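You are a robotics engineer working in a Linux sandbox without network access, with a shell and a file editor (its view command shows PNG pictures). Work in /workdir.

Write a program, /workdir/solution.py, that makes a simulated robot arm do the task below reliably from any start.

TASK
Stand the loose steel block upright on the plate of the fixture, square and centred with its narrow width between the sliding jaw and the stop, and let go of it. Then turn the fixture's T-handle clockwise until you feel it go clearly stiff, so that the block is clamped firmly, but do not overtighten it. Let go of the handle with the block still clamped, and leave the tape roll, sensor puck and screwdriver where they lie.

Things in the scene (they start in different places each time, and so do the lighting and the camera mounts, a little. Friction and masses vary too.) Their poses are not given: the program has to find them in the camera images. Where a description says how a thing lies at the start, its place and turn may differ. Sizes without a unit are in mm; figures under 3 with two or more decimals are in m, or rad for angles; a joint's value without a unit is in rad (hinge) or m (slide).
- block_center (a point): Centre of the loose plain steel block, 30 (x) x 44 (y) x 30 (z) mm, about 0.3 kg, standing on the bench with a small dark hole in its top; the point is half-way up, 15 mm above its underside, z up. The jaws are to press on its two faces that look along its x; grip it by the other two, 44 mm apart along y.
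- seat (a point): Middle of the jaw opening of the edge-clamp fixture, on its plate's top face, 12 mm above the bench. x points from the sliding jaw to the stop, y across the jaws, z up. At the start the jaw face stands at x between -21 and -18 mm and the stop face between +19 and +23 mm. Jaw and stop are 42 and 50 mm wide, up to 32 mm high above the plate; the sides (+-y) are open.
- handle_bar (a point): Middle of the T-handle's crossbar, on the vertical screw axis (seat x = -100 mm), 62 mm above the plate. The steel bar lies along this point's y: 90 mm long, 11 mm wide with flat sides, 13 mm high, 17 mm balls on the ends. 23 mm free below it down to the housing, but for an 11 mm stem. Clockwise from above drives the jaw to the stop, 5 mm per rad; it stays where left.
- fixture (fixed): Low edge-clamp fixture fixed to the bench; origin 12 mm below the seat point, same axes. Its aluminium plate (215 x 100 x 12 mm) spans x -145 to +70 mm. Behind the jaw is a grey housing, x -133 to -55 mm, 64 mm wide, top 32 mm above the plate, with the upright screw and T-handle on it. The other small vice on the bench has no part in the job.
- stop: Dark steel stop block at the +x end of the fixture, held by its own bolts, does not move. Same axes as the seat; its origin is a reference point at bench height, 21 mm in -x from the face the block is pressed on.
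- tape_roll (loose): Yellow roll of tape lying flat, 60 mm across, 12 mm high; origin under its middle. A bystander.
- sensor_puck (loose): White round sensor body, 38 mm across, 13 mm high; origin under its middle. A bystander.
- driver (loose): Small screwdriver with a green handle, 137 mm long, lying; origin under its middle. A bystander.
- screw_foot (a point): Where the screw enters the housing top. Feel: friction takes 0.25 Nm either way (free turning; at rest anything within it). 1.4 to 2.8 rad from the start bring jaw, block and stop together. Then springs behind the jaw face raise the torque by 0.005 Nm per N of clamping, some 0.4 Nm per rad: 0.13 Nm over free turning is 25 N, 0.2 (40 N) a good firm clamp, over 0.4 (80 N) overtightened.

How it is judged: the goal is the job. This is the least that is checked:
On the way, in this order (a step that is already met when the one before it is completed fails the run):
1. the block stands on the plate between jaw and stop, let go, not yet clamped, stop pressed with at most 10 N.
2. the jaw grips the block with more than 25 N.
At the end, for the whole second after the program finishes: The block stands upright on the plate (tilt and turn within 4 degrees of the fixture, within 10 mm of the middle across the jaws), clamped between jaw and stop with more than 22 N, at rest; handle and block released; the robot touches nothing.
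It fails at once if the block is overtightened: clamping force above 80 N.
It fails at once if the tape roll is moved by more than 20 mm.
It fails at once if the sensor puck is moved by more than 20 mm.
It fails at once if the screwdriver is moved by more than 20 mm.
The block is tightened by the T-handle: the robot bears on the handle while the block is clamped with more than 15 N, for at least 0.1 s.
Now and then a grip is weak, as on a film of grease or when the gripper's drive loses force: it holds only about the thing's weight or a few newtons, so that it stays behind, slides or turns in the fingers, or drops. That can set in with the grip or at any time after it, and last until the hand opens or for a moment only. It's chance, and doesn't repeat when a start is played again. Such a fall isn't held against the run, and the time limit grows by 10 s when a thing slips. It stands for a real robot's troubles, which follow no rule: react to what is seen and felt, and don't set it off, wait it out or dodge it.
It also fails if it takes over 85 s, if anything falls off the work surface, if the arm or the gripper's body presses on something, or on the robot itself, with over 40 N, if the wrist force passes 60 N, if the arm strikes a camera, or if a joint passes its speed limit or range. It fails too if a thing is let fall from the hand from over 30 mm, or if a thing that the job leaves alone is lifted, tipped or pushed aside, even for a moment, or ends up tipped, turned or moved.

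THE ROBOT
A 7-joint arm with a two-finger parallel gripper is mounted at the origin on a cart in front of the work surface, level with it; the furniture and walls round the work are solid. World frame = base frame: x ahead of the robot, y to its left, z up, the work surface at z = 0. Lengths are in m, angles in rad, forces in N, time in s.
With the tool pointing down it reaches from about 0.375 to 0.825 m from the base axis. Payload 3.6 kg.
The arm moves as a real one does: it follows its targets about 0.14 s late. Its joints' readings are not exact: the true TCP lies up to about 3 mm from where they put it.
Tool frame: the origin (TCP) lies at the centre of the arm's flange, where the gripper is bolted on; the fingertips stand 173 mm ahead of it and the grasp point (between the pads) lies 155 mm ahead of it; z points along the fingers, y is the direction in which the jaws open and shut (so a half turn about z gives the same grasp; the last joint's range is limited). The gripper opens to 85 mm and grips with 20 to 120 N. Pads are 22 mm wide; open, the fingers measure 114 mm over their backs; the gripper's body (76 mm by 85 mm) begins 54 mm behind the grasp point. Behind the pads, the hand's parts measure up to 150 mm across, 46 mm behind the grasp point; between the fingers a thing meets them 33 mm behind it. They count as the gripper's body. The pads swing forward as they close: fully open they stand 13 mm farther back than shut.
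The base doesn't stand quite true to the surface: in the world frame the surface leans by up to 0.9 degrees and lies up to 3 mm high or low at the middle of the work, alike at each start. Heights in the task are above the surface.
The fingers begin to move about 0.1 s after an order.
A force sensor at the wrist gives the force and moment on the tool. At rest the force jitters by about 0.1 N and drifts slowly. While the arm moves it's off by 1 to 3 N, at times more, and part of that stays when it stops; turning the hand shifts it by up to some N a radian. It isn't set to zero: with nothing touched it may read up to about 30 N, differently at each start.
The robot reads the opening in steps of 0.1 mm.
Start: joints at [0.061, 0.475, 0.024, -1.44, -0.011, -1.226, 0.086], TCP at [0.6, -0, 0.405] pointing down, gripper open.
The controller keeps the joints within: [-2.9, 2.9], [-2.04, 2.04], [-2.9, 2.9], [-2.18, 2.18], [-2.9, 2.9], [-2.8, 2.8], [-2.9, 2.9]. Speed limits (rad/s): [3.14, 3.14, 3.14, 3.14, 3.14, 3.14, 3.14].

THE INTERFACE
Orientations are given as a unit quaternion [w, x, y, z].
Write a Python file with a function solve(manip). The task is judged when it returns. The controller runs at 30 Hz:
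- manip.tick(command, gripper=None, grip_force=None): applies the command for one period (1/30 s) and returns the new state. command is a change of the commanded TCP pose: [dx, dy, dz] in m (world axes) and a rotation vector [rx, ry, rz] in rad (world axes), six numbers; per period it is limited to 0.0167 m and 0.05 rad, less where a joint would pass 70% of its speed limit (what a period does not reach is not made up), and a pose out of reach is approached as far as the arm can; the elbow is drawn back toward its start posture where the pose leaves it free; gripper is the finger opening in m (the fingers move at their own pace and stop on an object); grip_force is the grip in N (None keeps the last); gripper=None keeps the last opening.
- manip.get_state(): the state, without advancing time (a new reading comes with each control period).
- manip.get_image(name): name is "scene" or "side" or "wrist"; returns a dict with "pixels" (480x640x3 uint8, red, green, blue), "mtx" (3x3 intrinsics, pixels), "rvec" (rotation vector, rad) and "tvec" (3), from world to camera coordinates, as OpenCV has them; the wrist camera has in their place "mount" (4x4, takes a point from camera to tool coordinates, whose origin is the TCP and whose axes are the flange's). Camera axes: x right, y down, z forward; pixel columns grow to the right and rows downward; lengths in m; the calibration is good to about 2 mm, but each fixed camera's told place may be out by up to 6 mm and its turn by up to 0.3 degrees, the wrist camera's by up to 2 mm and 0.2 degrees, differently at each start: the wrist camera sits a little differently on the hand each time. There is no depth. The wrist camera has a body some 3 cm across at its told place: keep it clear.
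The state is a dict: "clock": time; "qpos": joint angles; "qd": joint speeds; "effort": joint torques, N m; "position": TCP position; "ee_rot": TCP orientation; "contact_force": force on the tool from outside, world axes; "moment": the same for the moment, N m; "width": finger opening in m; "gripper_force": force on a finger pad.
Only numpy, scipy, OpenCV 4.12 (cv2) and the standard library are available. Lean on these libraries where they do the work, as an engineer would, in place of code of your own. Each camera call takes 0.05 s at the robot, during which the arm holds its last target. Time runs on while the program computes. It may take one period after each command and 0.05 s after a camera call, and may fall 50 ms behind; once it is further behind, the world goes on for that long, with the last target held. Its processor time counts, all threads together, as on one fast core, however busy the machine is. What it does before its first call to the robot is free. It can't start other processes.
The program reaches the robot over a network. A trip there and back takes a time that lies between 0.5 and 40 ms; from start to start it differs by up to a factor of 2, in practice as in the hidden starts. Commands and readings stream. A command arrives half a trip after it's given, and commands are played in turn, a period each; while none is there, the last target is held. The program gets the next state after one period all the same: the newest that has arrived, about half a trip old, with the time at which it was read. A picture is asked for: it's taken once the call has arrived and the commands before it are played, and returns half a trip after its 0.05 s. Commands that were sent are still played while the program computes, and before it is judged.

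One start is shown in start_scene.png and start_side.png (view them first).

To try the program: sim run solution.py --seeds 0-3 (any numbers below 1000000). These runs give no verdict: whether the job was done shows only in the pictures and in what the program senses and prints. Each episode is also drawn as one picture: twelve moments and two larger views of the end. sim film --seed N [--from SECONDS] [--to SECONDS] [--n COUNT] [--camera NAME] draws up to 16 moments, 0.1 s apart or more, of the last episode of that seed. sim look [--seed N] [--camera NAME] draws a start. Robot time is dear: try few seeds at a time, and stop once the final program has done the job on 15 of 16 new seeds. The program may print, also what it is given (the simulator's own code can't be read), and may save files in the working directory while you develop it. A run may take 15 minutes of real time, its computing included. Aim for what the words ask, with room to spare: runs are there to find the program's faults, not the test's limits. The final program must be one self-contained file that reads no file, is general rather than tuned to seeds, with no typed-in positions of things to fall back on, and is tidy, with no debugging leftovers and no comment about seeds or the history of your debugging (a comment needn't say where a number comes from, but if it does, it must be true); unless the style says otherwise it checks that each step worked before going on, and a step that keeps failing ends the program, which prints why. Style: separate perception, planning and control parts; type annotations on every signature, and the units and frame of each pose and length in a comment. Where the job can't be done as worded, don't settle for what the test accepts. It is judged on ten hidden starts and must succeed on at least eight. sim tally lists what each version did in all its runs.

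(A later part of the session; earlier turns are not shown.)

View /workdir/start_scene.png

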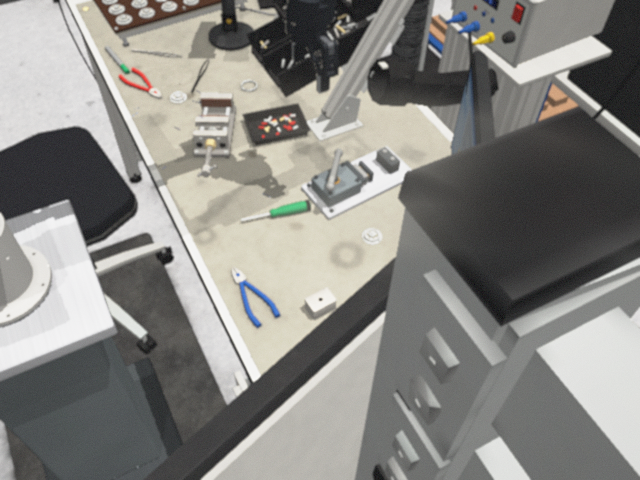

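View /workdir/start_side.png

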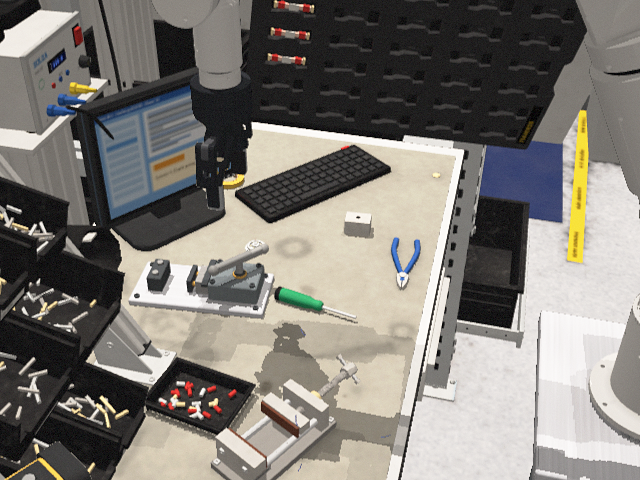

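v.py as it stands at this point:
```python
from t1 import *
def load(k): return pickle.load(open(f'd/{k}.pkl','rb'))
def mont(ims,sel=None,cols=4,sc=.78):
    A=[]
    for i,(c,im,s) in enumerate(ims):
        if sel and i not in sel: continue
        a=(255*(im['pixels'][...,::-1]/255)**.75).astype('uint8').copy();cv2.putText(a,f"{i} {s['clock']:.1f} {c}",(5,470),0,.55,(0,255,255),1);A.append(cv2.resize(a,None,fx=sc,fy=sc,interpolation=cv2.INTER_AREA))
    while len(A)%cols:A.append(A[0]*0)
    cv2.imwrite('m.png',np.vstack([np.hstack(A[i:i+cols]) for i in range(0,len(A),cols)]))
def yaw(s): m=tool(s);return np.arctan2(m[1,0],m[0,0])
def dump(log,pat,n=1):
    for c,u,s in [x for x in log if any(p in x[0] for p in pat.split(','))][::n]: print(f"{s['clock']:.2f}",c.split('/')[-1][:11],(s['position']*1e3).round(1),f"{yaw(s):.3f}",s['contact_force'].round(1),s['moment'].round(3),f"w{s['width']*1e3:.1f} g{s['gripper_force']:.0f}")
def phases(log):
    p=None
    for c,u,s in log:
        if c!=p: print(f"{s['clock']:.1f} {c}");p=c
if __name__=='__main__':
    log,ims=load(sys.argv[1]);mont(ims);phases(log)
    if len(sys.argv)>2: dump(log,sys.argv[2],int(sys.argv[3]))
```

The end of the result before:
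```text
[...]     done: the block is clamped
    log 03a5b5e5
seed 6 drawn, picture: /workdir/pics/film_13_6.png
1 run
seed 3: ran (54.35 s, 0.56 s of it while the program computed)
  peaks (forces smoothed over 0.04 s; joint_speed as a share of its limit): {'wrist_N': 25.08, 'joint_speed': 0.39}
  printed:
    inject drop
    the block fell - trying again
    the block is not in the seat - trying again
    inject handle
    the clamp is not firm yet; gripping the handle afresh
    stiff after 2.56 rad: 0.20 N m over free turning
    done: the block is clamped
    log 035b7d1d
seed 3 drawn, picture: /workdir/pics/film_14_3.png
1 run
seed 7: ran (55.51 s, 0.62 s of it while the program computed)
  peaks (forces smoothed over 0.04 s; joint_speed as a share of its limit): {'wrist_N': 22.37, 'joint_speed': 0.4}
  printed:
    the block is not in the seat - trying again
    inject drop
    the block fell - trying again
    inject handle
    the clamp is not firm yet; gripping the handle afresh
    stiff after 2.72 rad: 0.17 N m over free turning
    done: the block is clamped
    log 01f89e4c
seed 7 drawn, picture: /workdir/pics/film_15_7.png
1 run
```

```bash
cd /workdir; python3 -c "
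from v import *
A=[]
for k in ('03a5b5e5','035b7d1d','01f89e4c'):
    log,ims=load(k);A+=[x for x in ims if 'locate_block' in x[0] or 'block_in' in x[0] or (k=='01f89e4c' and 'held' in x[0] and x[2]['clock']<9)]
    g=[s for c,u,s in log]
    for c,u,s in log:
        if np.abs(s['qd']).max()>1.7: print(k,c,s['clock'],s['qd'].round(1));break
mont(A,cols=5,sc=.62)
log,_=load('01f89e4c');dump([x for x in log if 5.5<x[2]['clock']<9.5],'seat',3)
log,_=load('03a5b5e5');t=[x for x in log if 'turn_h' in x[0]];dump(t[-45:],'turn',2)
"
```

View /workdir/m.png

```text
5.52 pick [ 568.5 -200.9  207.8] -0.329 [  3.4 -11.2   1.8] [-0.256 -0.093 -0.158] w58.0 g0
5.62 pick [ 568.5 -200.9  204.6] -0.329 [  3.3 -11.7   1.3] [-0.253 -0.089 -0.161] w58.0 g0
5.72 pick [ 568.5 -200.9  200.9] -0.329 [  3.5 -11.9   1. ] [-0.258 -0.101 -0.161] w58.0 g0
5.82 pick [ 568.5 -200.9  197.1] -0.329 [  2.9 -11.8   1.5] [-0.254 -0.095 -0.16 ] w58.0 g0
5.92 pick [ 568.5 -200.9  193.2] -0.329 [  3.2 -11.4   1.2] [-0.259 -0.095 -0.16 ] w58.0 g0
6.02 pick [ 568.5 -200.9  189.4] -0.329 [  3.6 -11.7   1.5] [-0.261 -0.094 -0.163] w58.0 g0
6.12 pick [ 568.5 -200.9  185.9] -0.329 [  3.4 -12.1   1.1] [-0.254 -0.085 -0.161] w58.0 g0
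6.22 pick [ 568.5 -200.9  182.9] -0.329 [  3.2 -11.2   1.1] [-0.255 -0.093 -0.156] w58.0 g0
6.32 pick [ 568.5 -200.9  180.5] -0.329 [  3.3 -11.5   1.6] [-0.256 -0.097 -0.153] w58.0 g0
6.42 pick [ 568.5 -200.9  178.9] -0.329 [  3.2 -11.6   1.4] [-0.259 -0.097 -0.156] w58.0 g0
6.52 pick [ 568.5 -200.9  178.3] -0.329 [  3.3 -11.6   1.5] [-0.262 -0.096 -0.158] w58.0 g0
6.62 pick [ 568.5 -200.9  178.1] -0.329 [  3.4 -11.7   1.8] [-0.253 -0.095 -0.16 ] w58.0 g0
6.72 pick [ 568.4 -201.3  178.2] -0.327 [  3.2 -12.4   2.5] [-0.424 -0.04  -0.157] w46.0 g0
6.82 pick [ 568.7 -201.   178.4] -0.327 [  3.5 -11.7  14.7] [-0.297  0.    -0.165] w43.9 g66
6.98 pick [ 568.7 -201.2  178. ] -0.327 [  3.4 -11.9   2.2] [-0.339 -0.082 -0.159] w44.5 g30
7.08 pick [ 568.6 -201.1  177.8] -0.326 [  3.6 -12.3   2.2] [-0.448 -0.118 -0.145] w44.8 g13
7.18 pick [ 568.6 -201.1  177.8] -0.327 [  3.9 -12.4   2.5] [-0.437 -0.116 -0.146] w44.8 g13
7.34 pick [ 568.5 -201.   177.7] -0.328 [  3.7 -12.3   2.5] [-0.463 -0.125 -0.15 ] w44.8 g13
7.44 pick [ 568.5 -201.   177.6] -0.328 [  3.8 -12.1   2.4] [-0.473 -0.12  -0.145] w44.8 g13
7.54 pick [ 568.5 -201.   177.5] -0.328 [  3.8 -12.3   2.7] [-0.479 -0.111 -0.145] w44.8 g13
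7.64 pick [ 568.4 -201.   177.4] -0.328 [  4.2 -12.2   2.2] [-0.496 -0.146 -0.141] w44.8 g13
7.74 seat_block [ 568.2 -200.9  177.2] -0.329 [  3.2 -12.1   2.4] [-0.46  -0.018 -0.157] w44.8 g13
7.84 seat_block [ 568.3 -200.7  176.9] -0.329 [  3.4 -11.6   1.1] [-0.258 -0.089 -0.155] w51.8 g0
7.94 seat_block [ 568.5 -200.7  176.9] -0.328 [  3.6 -11.5   1.4] [-0.252 -0.103 -0.164] w58.0 g0
8.04 rise [ 568.6 -200.8  176.8] -0.328 [  3.7 -11.6   1.5] [-0.262 -0.097 -0.156] w58.0 g0
8.14 rise [ 568.6 -200.9  176.7] -0.328 [  3.6 -11.6   1.5] [-0.262 -0.107 -0.166] w58.0 g0
8.24 rise [ 567.5 -200.6  177.9] -0.329 [  3.5 -12.   -0.1] [-0.267 -0.095 -0.158] w58.0 g0
8.34 rise [ 566.2 -200.3  187.9] -0.329 [  3.7 -11.6  -0.5] [-0.259 -0.087 -0.158] w58.0 g0
8.44 rise [ 566.9 -200.5  205.1] -0.329 [  3.5 -10.6   1. ] [-0.265 -0.106 -0.156] w58.0 g0
8.54 rise [ 567.7 -200.8  224.4] -0.329 [  2.5 -10.9   0.9] [-0.257 -0.106 -0.16 ] w58.0 g0
8.64 rise [ 567.8 -200.8  244.6] -0.329 [  3.9 -11.    1.2] [-0.259 -0.089 -0.157] w58.0 g0
8.74 rise [ 567.9 -200.8  263.9] -0.329 [  3.7 -11.7   0.8] [-0.263 -0.101 -0.162] w58.0 g0
8.84 rise [ 567.9 -200.8  280.2] -0.329 [  3.6 -12.    1.6] [-0.261 -0.096 -0.16 ] w58.0 g0
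8.94 view_from [ 568.1 -200.8  292. ] -0.329 [  3.  -11.6   2.1] [-0.253 -0.095 -0.155] w58.0 g0
9.04 view_from [ 567.7 -200.6  297.4] -0.329 [  3.3 -11.2   1.2] [-0.245 -0.086 -0.152] w58.0 g0
9.14 view_from [ 564.8 -198.8  300.2] -0.329 [  4.8 -12.2   1.4] [-0.291 -0.122 -0.161] w58.0 g0
9.24 view_from [ 556.2 -192.6  300.2] -0.328 [  3.9 -11.9   0.5] [-0.277 -0.109 -0.157] w58.0 g0
9.34 view_from [ 544.5 -184.2  300.5] -0.328 [  4.1 -12.    0.9] [-0.271 -0.105 -0.158] w58.0 g0
9.44 view_from [ 531.7 -174.9  300.7] -0.327 [  2.9 -12.2   1. ] [-0.258 -0.088 -0.157] w58.0 g0
45.10 turn_handle [515.1 -76.3 232.8] -0.951 [-4.6 14.1  1.9] [ 0.394  0.061 -0.218] w9.3 g80
45.17 turn_handle [515.1 -76.3 232.8] -0.991 [-4.5 14.3  2.5] [ 0.398  0.047 -0.219] w9.3 g80
45.23 turn_handle [515.1 -76.2 232.9] -1.031 [-4.1 13.8  2.1] [ 0.397  0.043 -0.209] w9.3 g80
45.30 turn_handle [515.1 -76.2 232.9] -1.071 [-4.2 13.6  1.8] [ 0.389  0.023 -0.179] w9.3 g80
45.37 turn_handle [515.2 -76.2 232.9] -1.111 [-5.1 13.3  1.4] [ 0.378  0.024 -0.148] w9.3 g80
45.43 turn_handle [515.2 -76.2 232.9] -1.150 [-4.4 13.4  1.4] [ 0.372  0.012 -0.112] w9.3 g80
45.50 turn_handle [515.2 -76.2 232.9] -1.190 [-4.2 13.7  2. ] [ 0.369  0.02  -0.078] w9.3 g80
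45.57 turn_handle [515.2 -76.2 232.9] -1.230 [-4.5 13.3  1.9] [ 0.353  0.012 -0.038] w9.3 g80
45.63 turn_handle [515.2 -76.2 232.9] -1.269 [-4.2 13.4  1.7] [ 0.323  0.001 -0.021] w9.3 g80
45.70 turn_handle [515.2 -76.2 232.9] -1.304 [-4.8 13.1  2.3] [0.314 0.009 0.012] w9.3 g80
45.77 turn_handle [515.3 -76.1 232.9] -1.335 [-4.6 12.9  2.1] [ 0.3   -0.013  0.046] w9.3 g80
45.83 turn_handle [515.3 -76.1 232.9] -1.363 [-4.7 12.4  2. ] [ 0.295 -0.016  0.068] w9.3 g80
45.90 turn_handle [515.3 -76.1 232.9] -1.386 [-4.5 12.9  1.6] [ 0.29  -0.038  0.086] w9.3 g80
45.97 turn_handle [515.3 -76.1 232.9] -1.407 [-4.4 12.7  1.1] [ 0.289 -0.078  0.107] w9.3 g80
46.03 turn_handle [515.3 -76.1 232.9] -1.426 [-4.3 12.  -1.4] [ 0.199 -0.089  0.123] w9.3 g79
46.10 turn_handle [515.4 -76.2 233. ] -1.445 [-4.2 12.1 -4.4] [ 0.199 -0.133  0.139] w9.3 g79
46.17 turn_handle [515.5 -76.2 233. ] -1.463 [-5.  12.4 -3.1] [0.274 0.005 0.151] w9.3 g79
46.23 turn_handle [515.6 -76.3 232.9] -1.480 [-5.7 11.9 -1.4] [0.263 0.156 0.174] w9.3 g79
46.30 turn_handle [515.8 -76.3 232.9] -1.496 [-6.1 12.   0.4] [0.276 0.144 0.185] w9.3 g80
46.37 turn_handle [516.  -76.2 232.8] -1.506 [-6.2 12.3  6.2] [0.298 0.127 0.197] w9.3 g80
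46.43 turn_handle [516.3 -76.1 232.8] -1.510 [-6.2 12.9 13.2] [0.457 0.071 0.194] w9.3 g82
46.50 turn_handle [516.6 -75.8 232.8] -1.510 [-10.3  12.8  10.5] [0.432 0.817 0.149] w9.3 g81
46.57 turn_handle [516.8 -75.7 232.8] -1.509 [-14.1  12.6   9.3] [0.487 1.49  0.173] w9.3 g81
```

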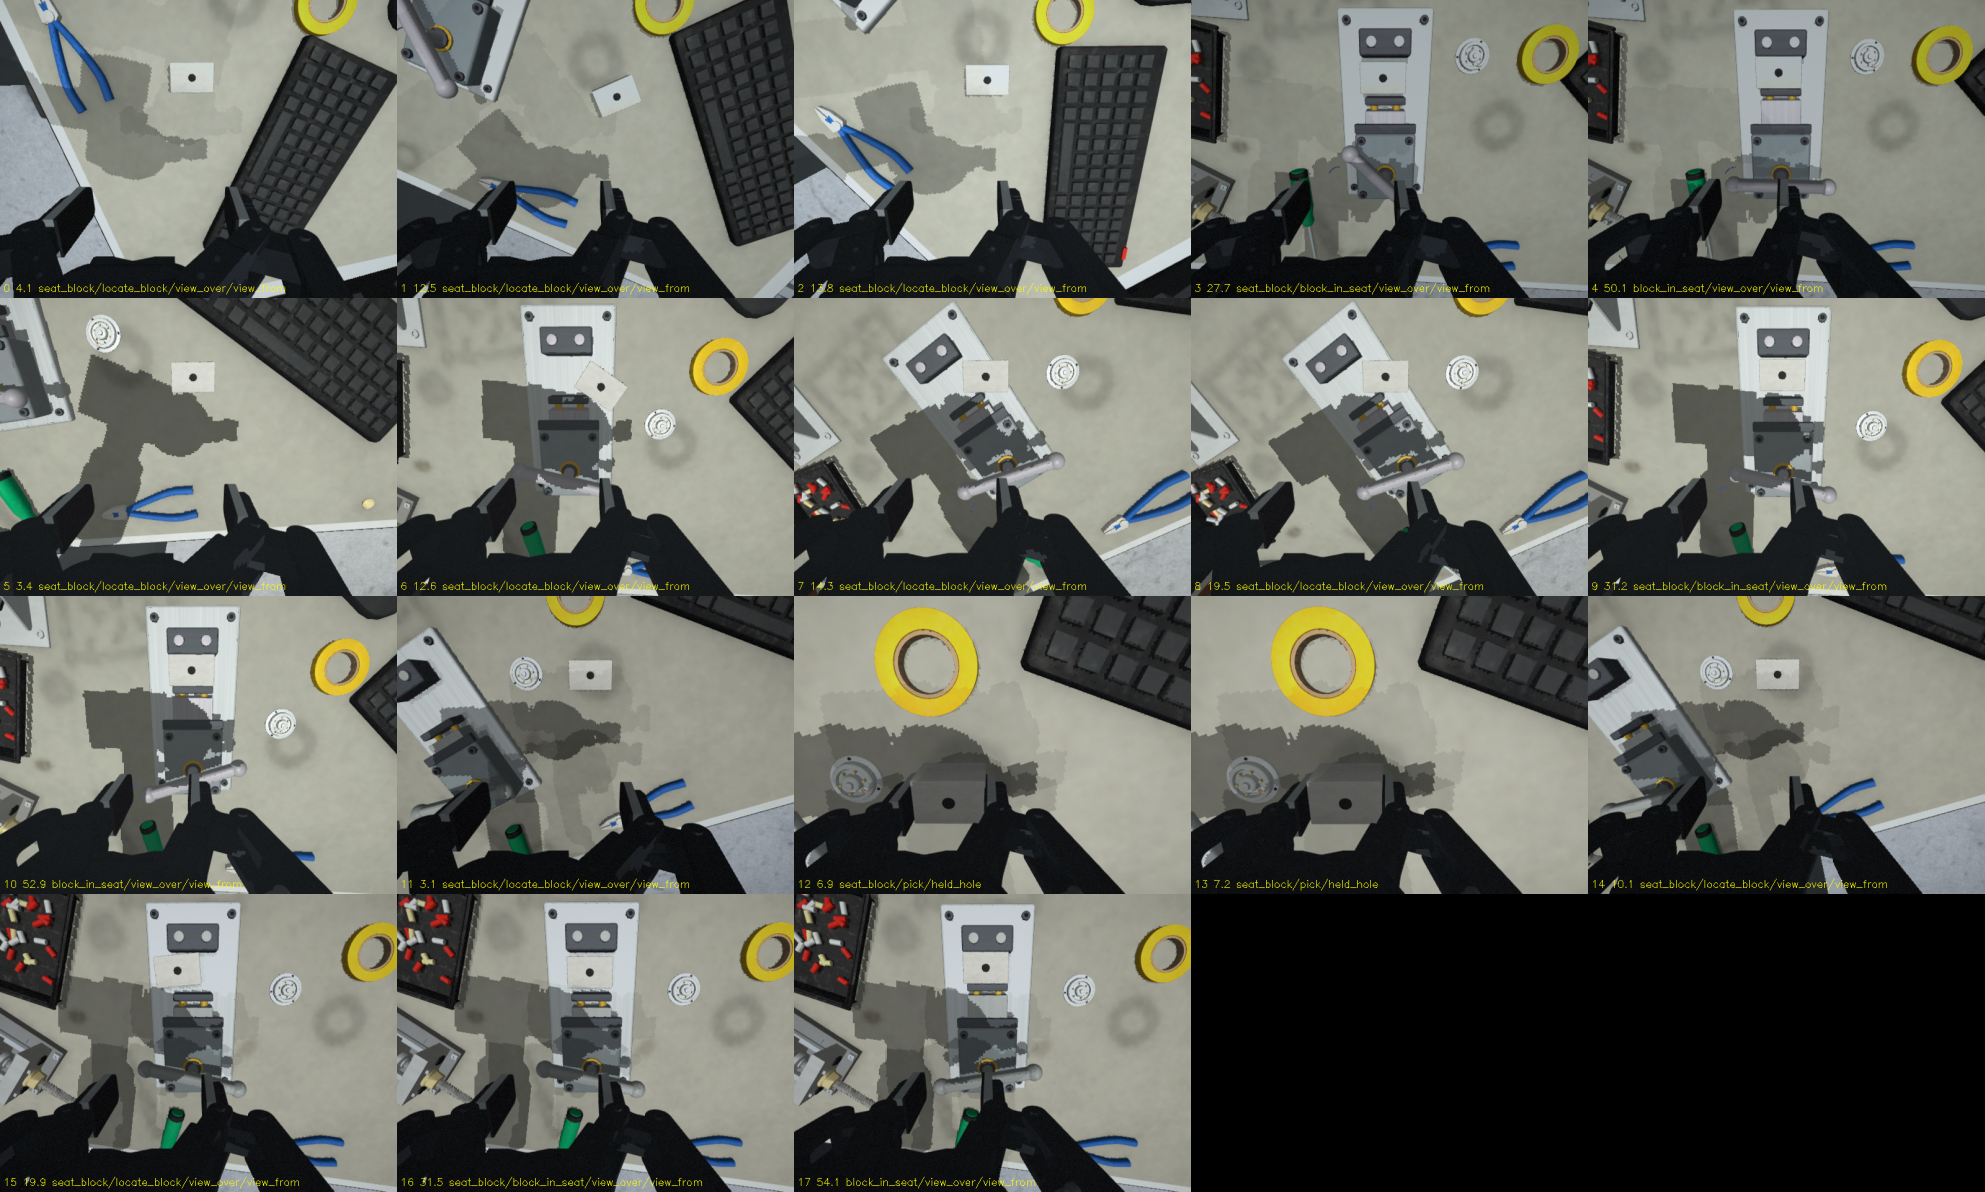

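```bash
cd /workdir; cat > tq.py <<'E'
from v import *
W,H=640,330;A=[]
for k in sys.argv[1:]:
    log,_=load(k);a=np.full((H,W,3),255,'uint8');t=[(c,s) for c,u,s in log if 'tighten' in c]
    m0=np.median([s['moment'][2] for c,s in t if c=='tighten'])
    X=lambda y:int(W/2-y*130);Y=lambda m:int(H*.72-(m-m0)*350)
    for g in np.arange(-.3,.8,.1):cv2.line(a,(0,Y(m0+g)),(W,Y(m0+g)),(220,220,220))
    for g in np.arange(-2.5,2.6,.5):cv2.line(a,(X(g),0),(X(g),H),(220,220,220))
    for c,s in t: cv2.circle(a,(X(yaw(s)),Y(s['moment'][2])),1,(0,0,255) if 'turn_h' in c else (0,160,0) if 'take' in c else (255,0,0),-1)
    cv2.putText(a,k,(5,15),0,.5,(0,0,0));A.append(a)
while len(A)%3:A.append(A[0]*0)
cv2.imwrite('m.png',np.vstack([np.hstack(A[i:i+3]) for i in range(0,len(A),3)]))
E
python3 tq.py 03a5b5e5 035b7d1d 01f89e4c 08658a58 02e6dfc5 067a4b17 0041cf03 08395246 01b540ad 038fa68b 0119aa80
```

View /workdir/m.png

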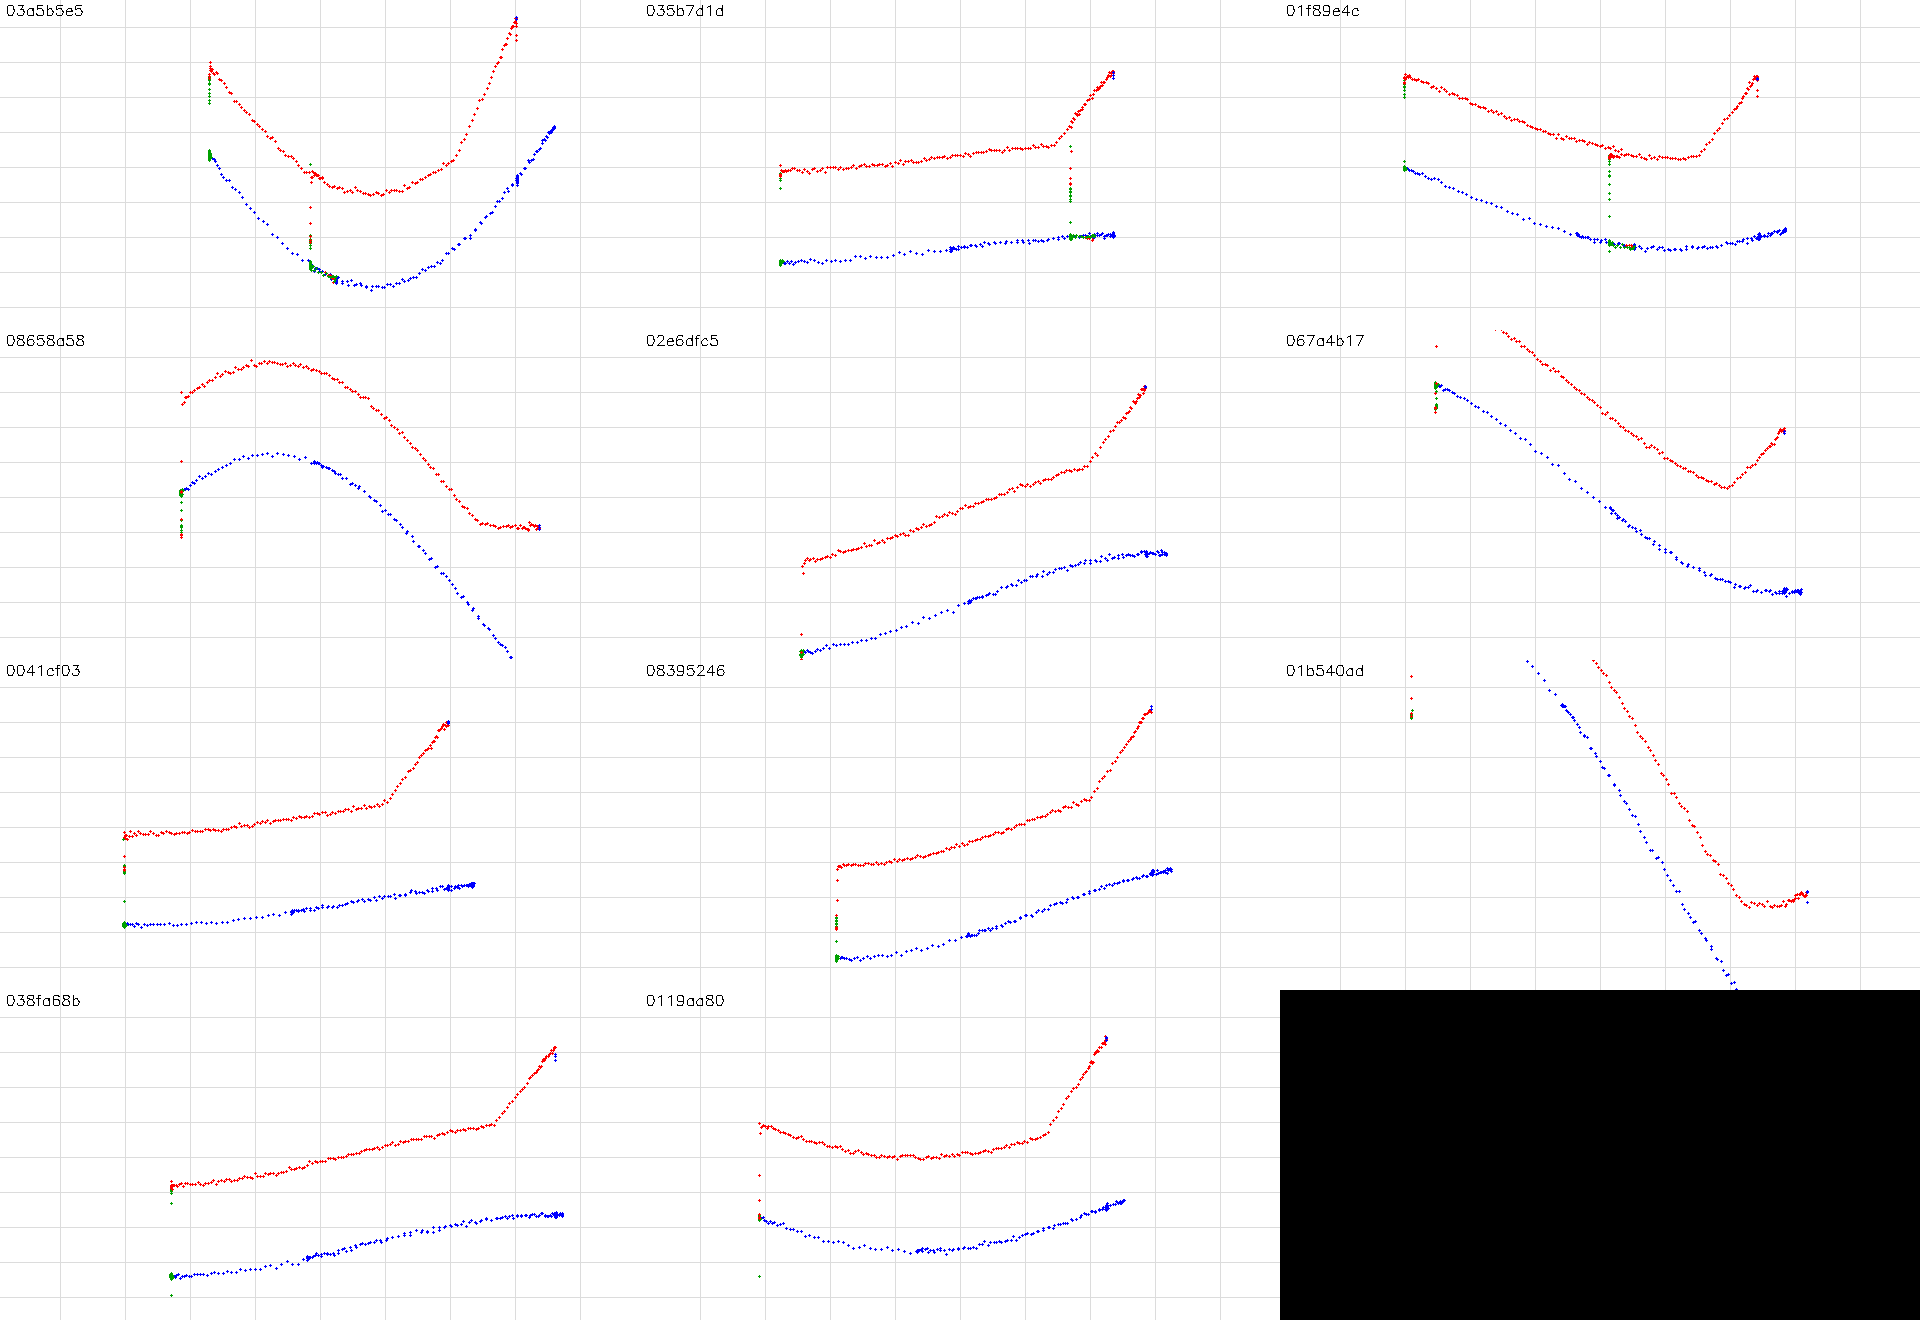

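```bash
cd /workdir; cat > tq2.py <<'E'
from v import *
for k in sys.argv[1:]:
    log,_=load(k);i=next(i for i,x in enumerate(log) if 'take_h' in x[0])
    air=[s for c,u,s in log[:i] if c=='tighten'];j=int(np.argmin([yaw(s) for s in air]));air=air[j:]
    T=lambda ss:np.array([[1,np.cos(yaw(s)),np.sin(yaw(s))] for s in ss]);M=lambda ss:np.array([s['moment'][2] for s in ss])
    w=np.linalg.lstsq(T(air),M(air),rcond=None)[0];t=[s for c,u,s in log if 'turn_h' in c];y=np.unwrap([yaw(s) for s in t]);y=y[0]-y;m=M(t)-T(t)@w
    free=np.median(m[(y>.2)&(y<1.2)]);sel=(m>free+.04)&(m<free+.17)&(y>1.2)&(y<y[-1]-.03);p=np.polyfit(y[sel],m[sel]-free,1);knee=-p[1]/p[0]
    mid=m[(y>.2)&(y<knee-.1)]
    q=max(log,key=lambda x:np.abs(x[2]['qd']).max())
    print(k,f"air rms {np.std(M(air)-T(air)@w):.3f} free {free:.3f} late {np.mean(mid[-15:]):.3f} slope {p[0]:.2f} knee {knee:.2f} past {y.max()-knee:.2f} -> {p[0]*(y.max()-knee)/.005:.0f} N | Fmax",q[0][-22:],round(q[2]['clock'],1),q[2]['qd'].round(1))
E
python3 tq2.py 03a5b5e5 035b7d1d 01f89e4c 08658a58 02e6dfc5 067a4b17 0041cf03 08395246 01b540ad 038fa68b 0119aa80
python3 -c "
from v import *
for k in ('03a5b5e5','038fa68b','067a4b17'):
  log,_=load(k);q=np.array([s['qd'] for c,u,s in log]);a=np.abs(np.diff(q,axis=0)).max(1)
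  for i in np.argsort(-a)[:4]:print(k,log[i][0][-25:],round(log[i][2]['clock'],2),q[i].round(1),q[i+1].round(1),log[i+1][2]['width'])"
```

```text
03a5b5e5 air rms 0.004 free 0.262 late 0.265 slope 0.41 knee 1.88 past 0.48 -> 40 N | Fmax seat_block 10.2 [ 0.4  0.1 -0.3  0.2  0.2 -0.1  1.4]
035b7d1d air rms 0.003 free 0.262 late 0.266 slope 0.45 knee 2.09 past 0.47 -> 42 N | Fmax tighten 35.5 [-0.2 -0.   0.3 -0.1 -0.2  0.  -1.2]
01f89e4c air rms 0.003 free 0.267 late 0.260 slope 0.42 knee 2.26 past 0.46 -> 38 N | Fmax tighten 36.3 [-0.2 -0.   0.3 -0.1 -0.1  0.  -1.2]
08658a58 air rms 0.004 free 0.262 late 0.263 slope 0.41 knee 2.28 past 0.48 -> 40 N | Fmax tighten 23.3 [-0.2 -0.   0.3 -0.1 -0.2  0.  -1.2]
02e6dfc5 air rms 0.004 free 0.265 late 0.270 slope 0.40 knee 2.15 past 0.49 -> 40 N | Fmax tighten 23.8 [-0.2 -0.   0.3 -0.1 -0.2  0.  -1.2]
067a4b17 air rms 0.003 free 0.265 late 0.270 slope 0.43 knee 2.23 past 0.45 -> 39 N | Fmax ck/view_over/view_from 2.6 [-0.5 -0.2  0.2 -0.4 -0.1  0.1 -1.6]
0041cf03 air rms 0.003 free 0.263 late 0.266 slope 0.40 knee 1.99 past 0.51 -> 41 N | Fmax tighten 22.1 [-0.2 -0.   0.3 -0.1 -0.2  0.  -1.2]
08395246 air rms 0.003 free 0.266 late 0.268 slope 0.42 knee 1.93 past 0.49 -> 41 N | Fmax tighten 20.1 [-0.2 -0.   0.3 -0.1 -0.1  0.  -1.2]
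01b540ad air rms 0.005 free 0.266 late 0.264 slope 0.42 knee 2.55 past 0.49 -> 41 N | Fmax tighten 29.0 [-0.2 -0.   0.3 -0.1 -0.2  0.  -1.2]
038fa68b air rms 0.004 free 0.263 late 0.268 slope 0.43 knee 2.46 past 0.49 -> 42 N | Fmax tighten 22.3 [-0.2 -0.   0.3 -0.1 -0.2  0.  -1.2]
0119aa80 air rms 0.004 free 0.269 late 0.268 slope 0.41 knee 2.17 past 0.50 -> 41 N | Fmax tighten 27.5 [-0.2 -0.   0.3 -0.1 -0.1  0.  -1.3]
03a5b5e5 tighten/take_handle 42.6 [-0.   0.  -0.  -0.  -0.1  0.   0.8] [-0.  -0.   0.  -0.  -0.   0.  -0.2] 0.009585
03a5b5e5 tighten/take_handle 42.57 [-0. -0.  0. -0. -0.  0.  0.] [-0.   0.  -0.  -0.  -0.1  0.   0.8] 0.01296
03a5b5e5 tighten/take_handle 42.63 [-0.  -0.   0.  -0.  -0.   0.  -0.2] [ 0.  -0.   0.  -0.  -0.1  0.   0.2] 0.00945
03a5b5e5 tighten/turn_handle 38.67 [ 0.1  0.  -0.1  0.   0.1 -0.   0.4] [ 0.1  0.  -0.1  0.   0.1 -0.1  0.8] 0.011745
038fa68b tighten/take_handle 26.26 [ 0.   0.  -0.1  0.  -0.   0.2  0.8] [ 0.  -0.  -0.1  0.   0.1 -0.  -0.2] 0.009315
038fa68b tighten/take_handle 26.23 [ 0.  0. -0.  0.  0. -0. -0.] [ 0.   0.  -0.1  0.  -0.   0.2  0.8] 0.01296
038fa68b seat_block/pick 7.2 [-0.  -0.   0.  -0.  -0.1 -0.2 -0. ] [ 0.   0.   0.  -0.  -0.   0.2  0. ] 0.04347
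038fa68b seat_block/carry 9.49 [-0.  -0.   0.1  0.  -0.1 -0.  -0.5] [ 0.   0.   0.   0.  -0.  -0.  -0.2] 0.04347
067a4b17 tighten 33.31 [-0.1 -0.   0.1 -0.   0.1 -0.1  0.3] [-0.  -0.   0.1 -0.  -0.1 -0.1  0. ] 0.016335
067a4b17 tighten 33.27 [-0.1 -0.   0.1 -0.  -0.1  0.   0. ] [-0.1 -0.   0.1 -0.   0.1 -0.1  0.3] 0.011745
067a4b17 seat_block/carry 9.65 [-0.3  0.  -0.   0.  -0.  -0.  -0.1] [-0.1  0.  -0.1  0.  -0.  -0.  -0.1] 0.043875
067a4b17 seat_block/pick 4.75 [ 0.3  0.1 -0.  -0.   0.   0.1  0.1] [ 0.1  0.1 -0.   0.  -0.   0.1  0.1] 0.05805
```

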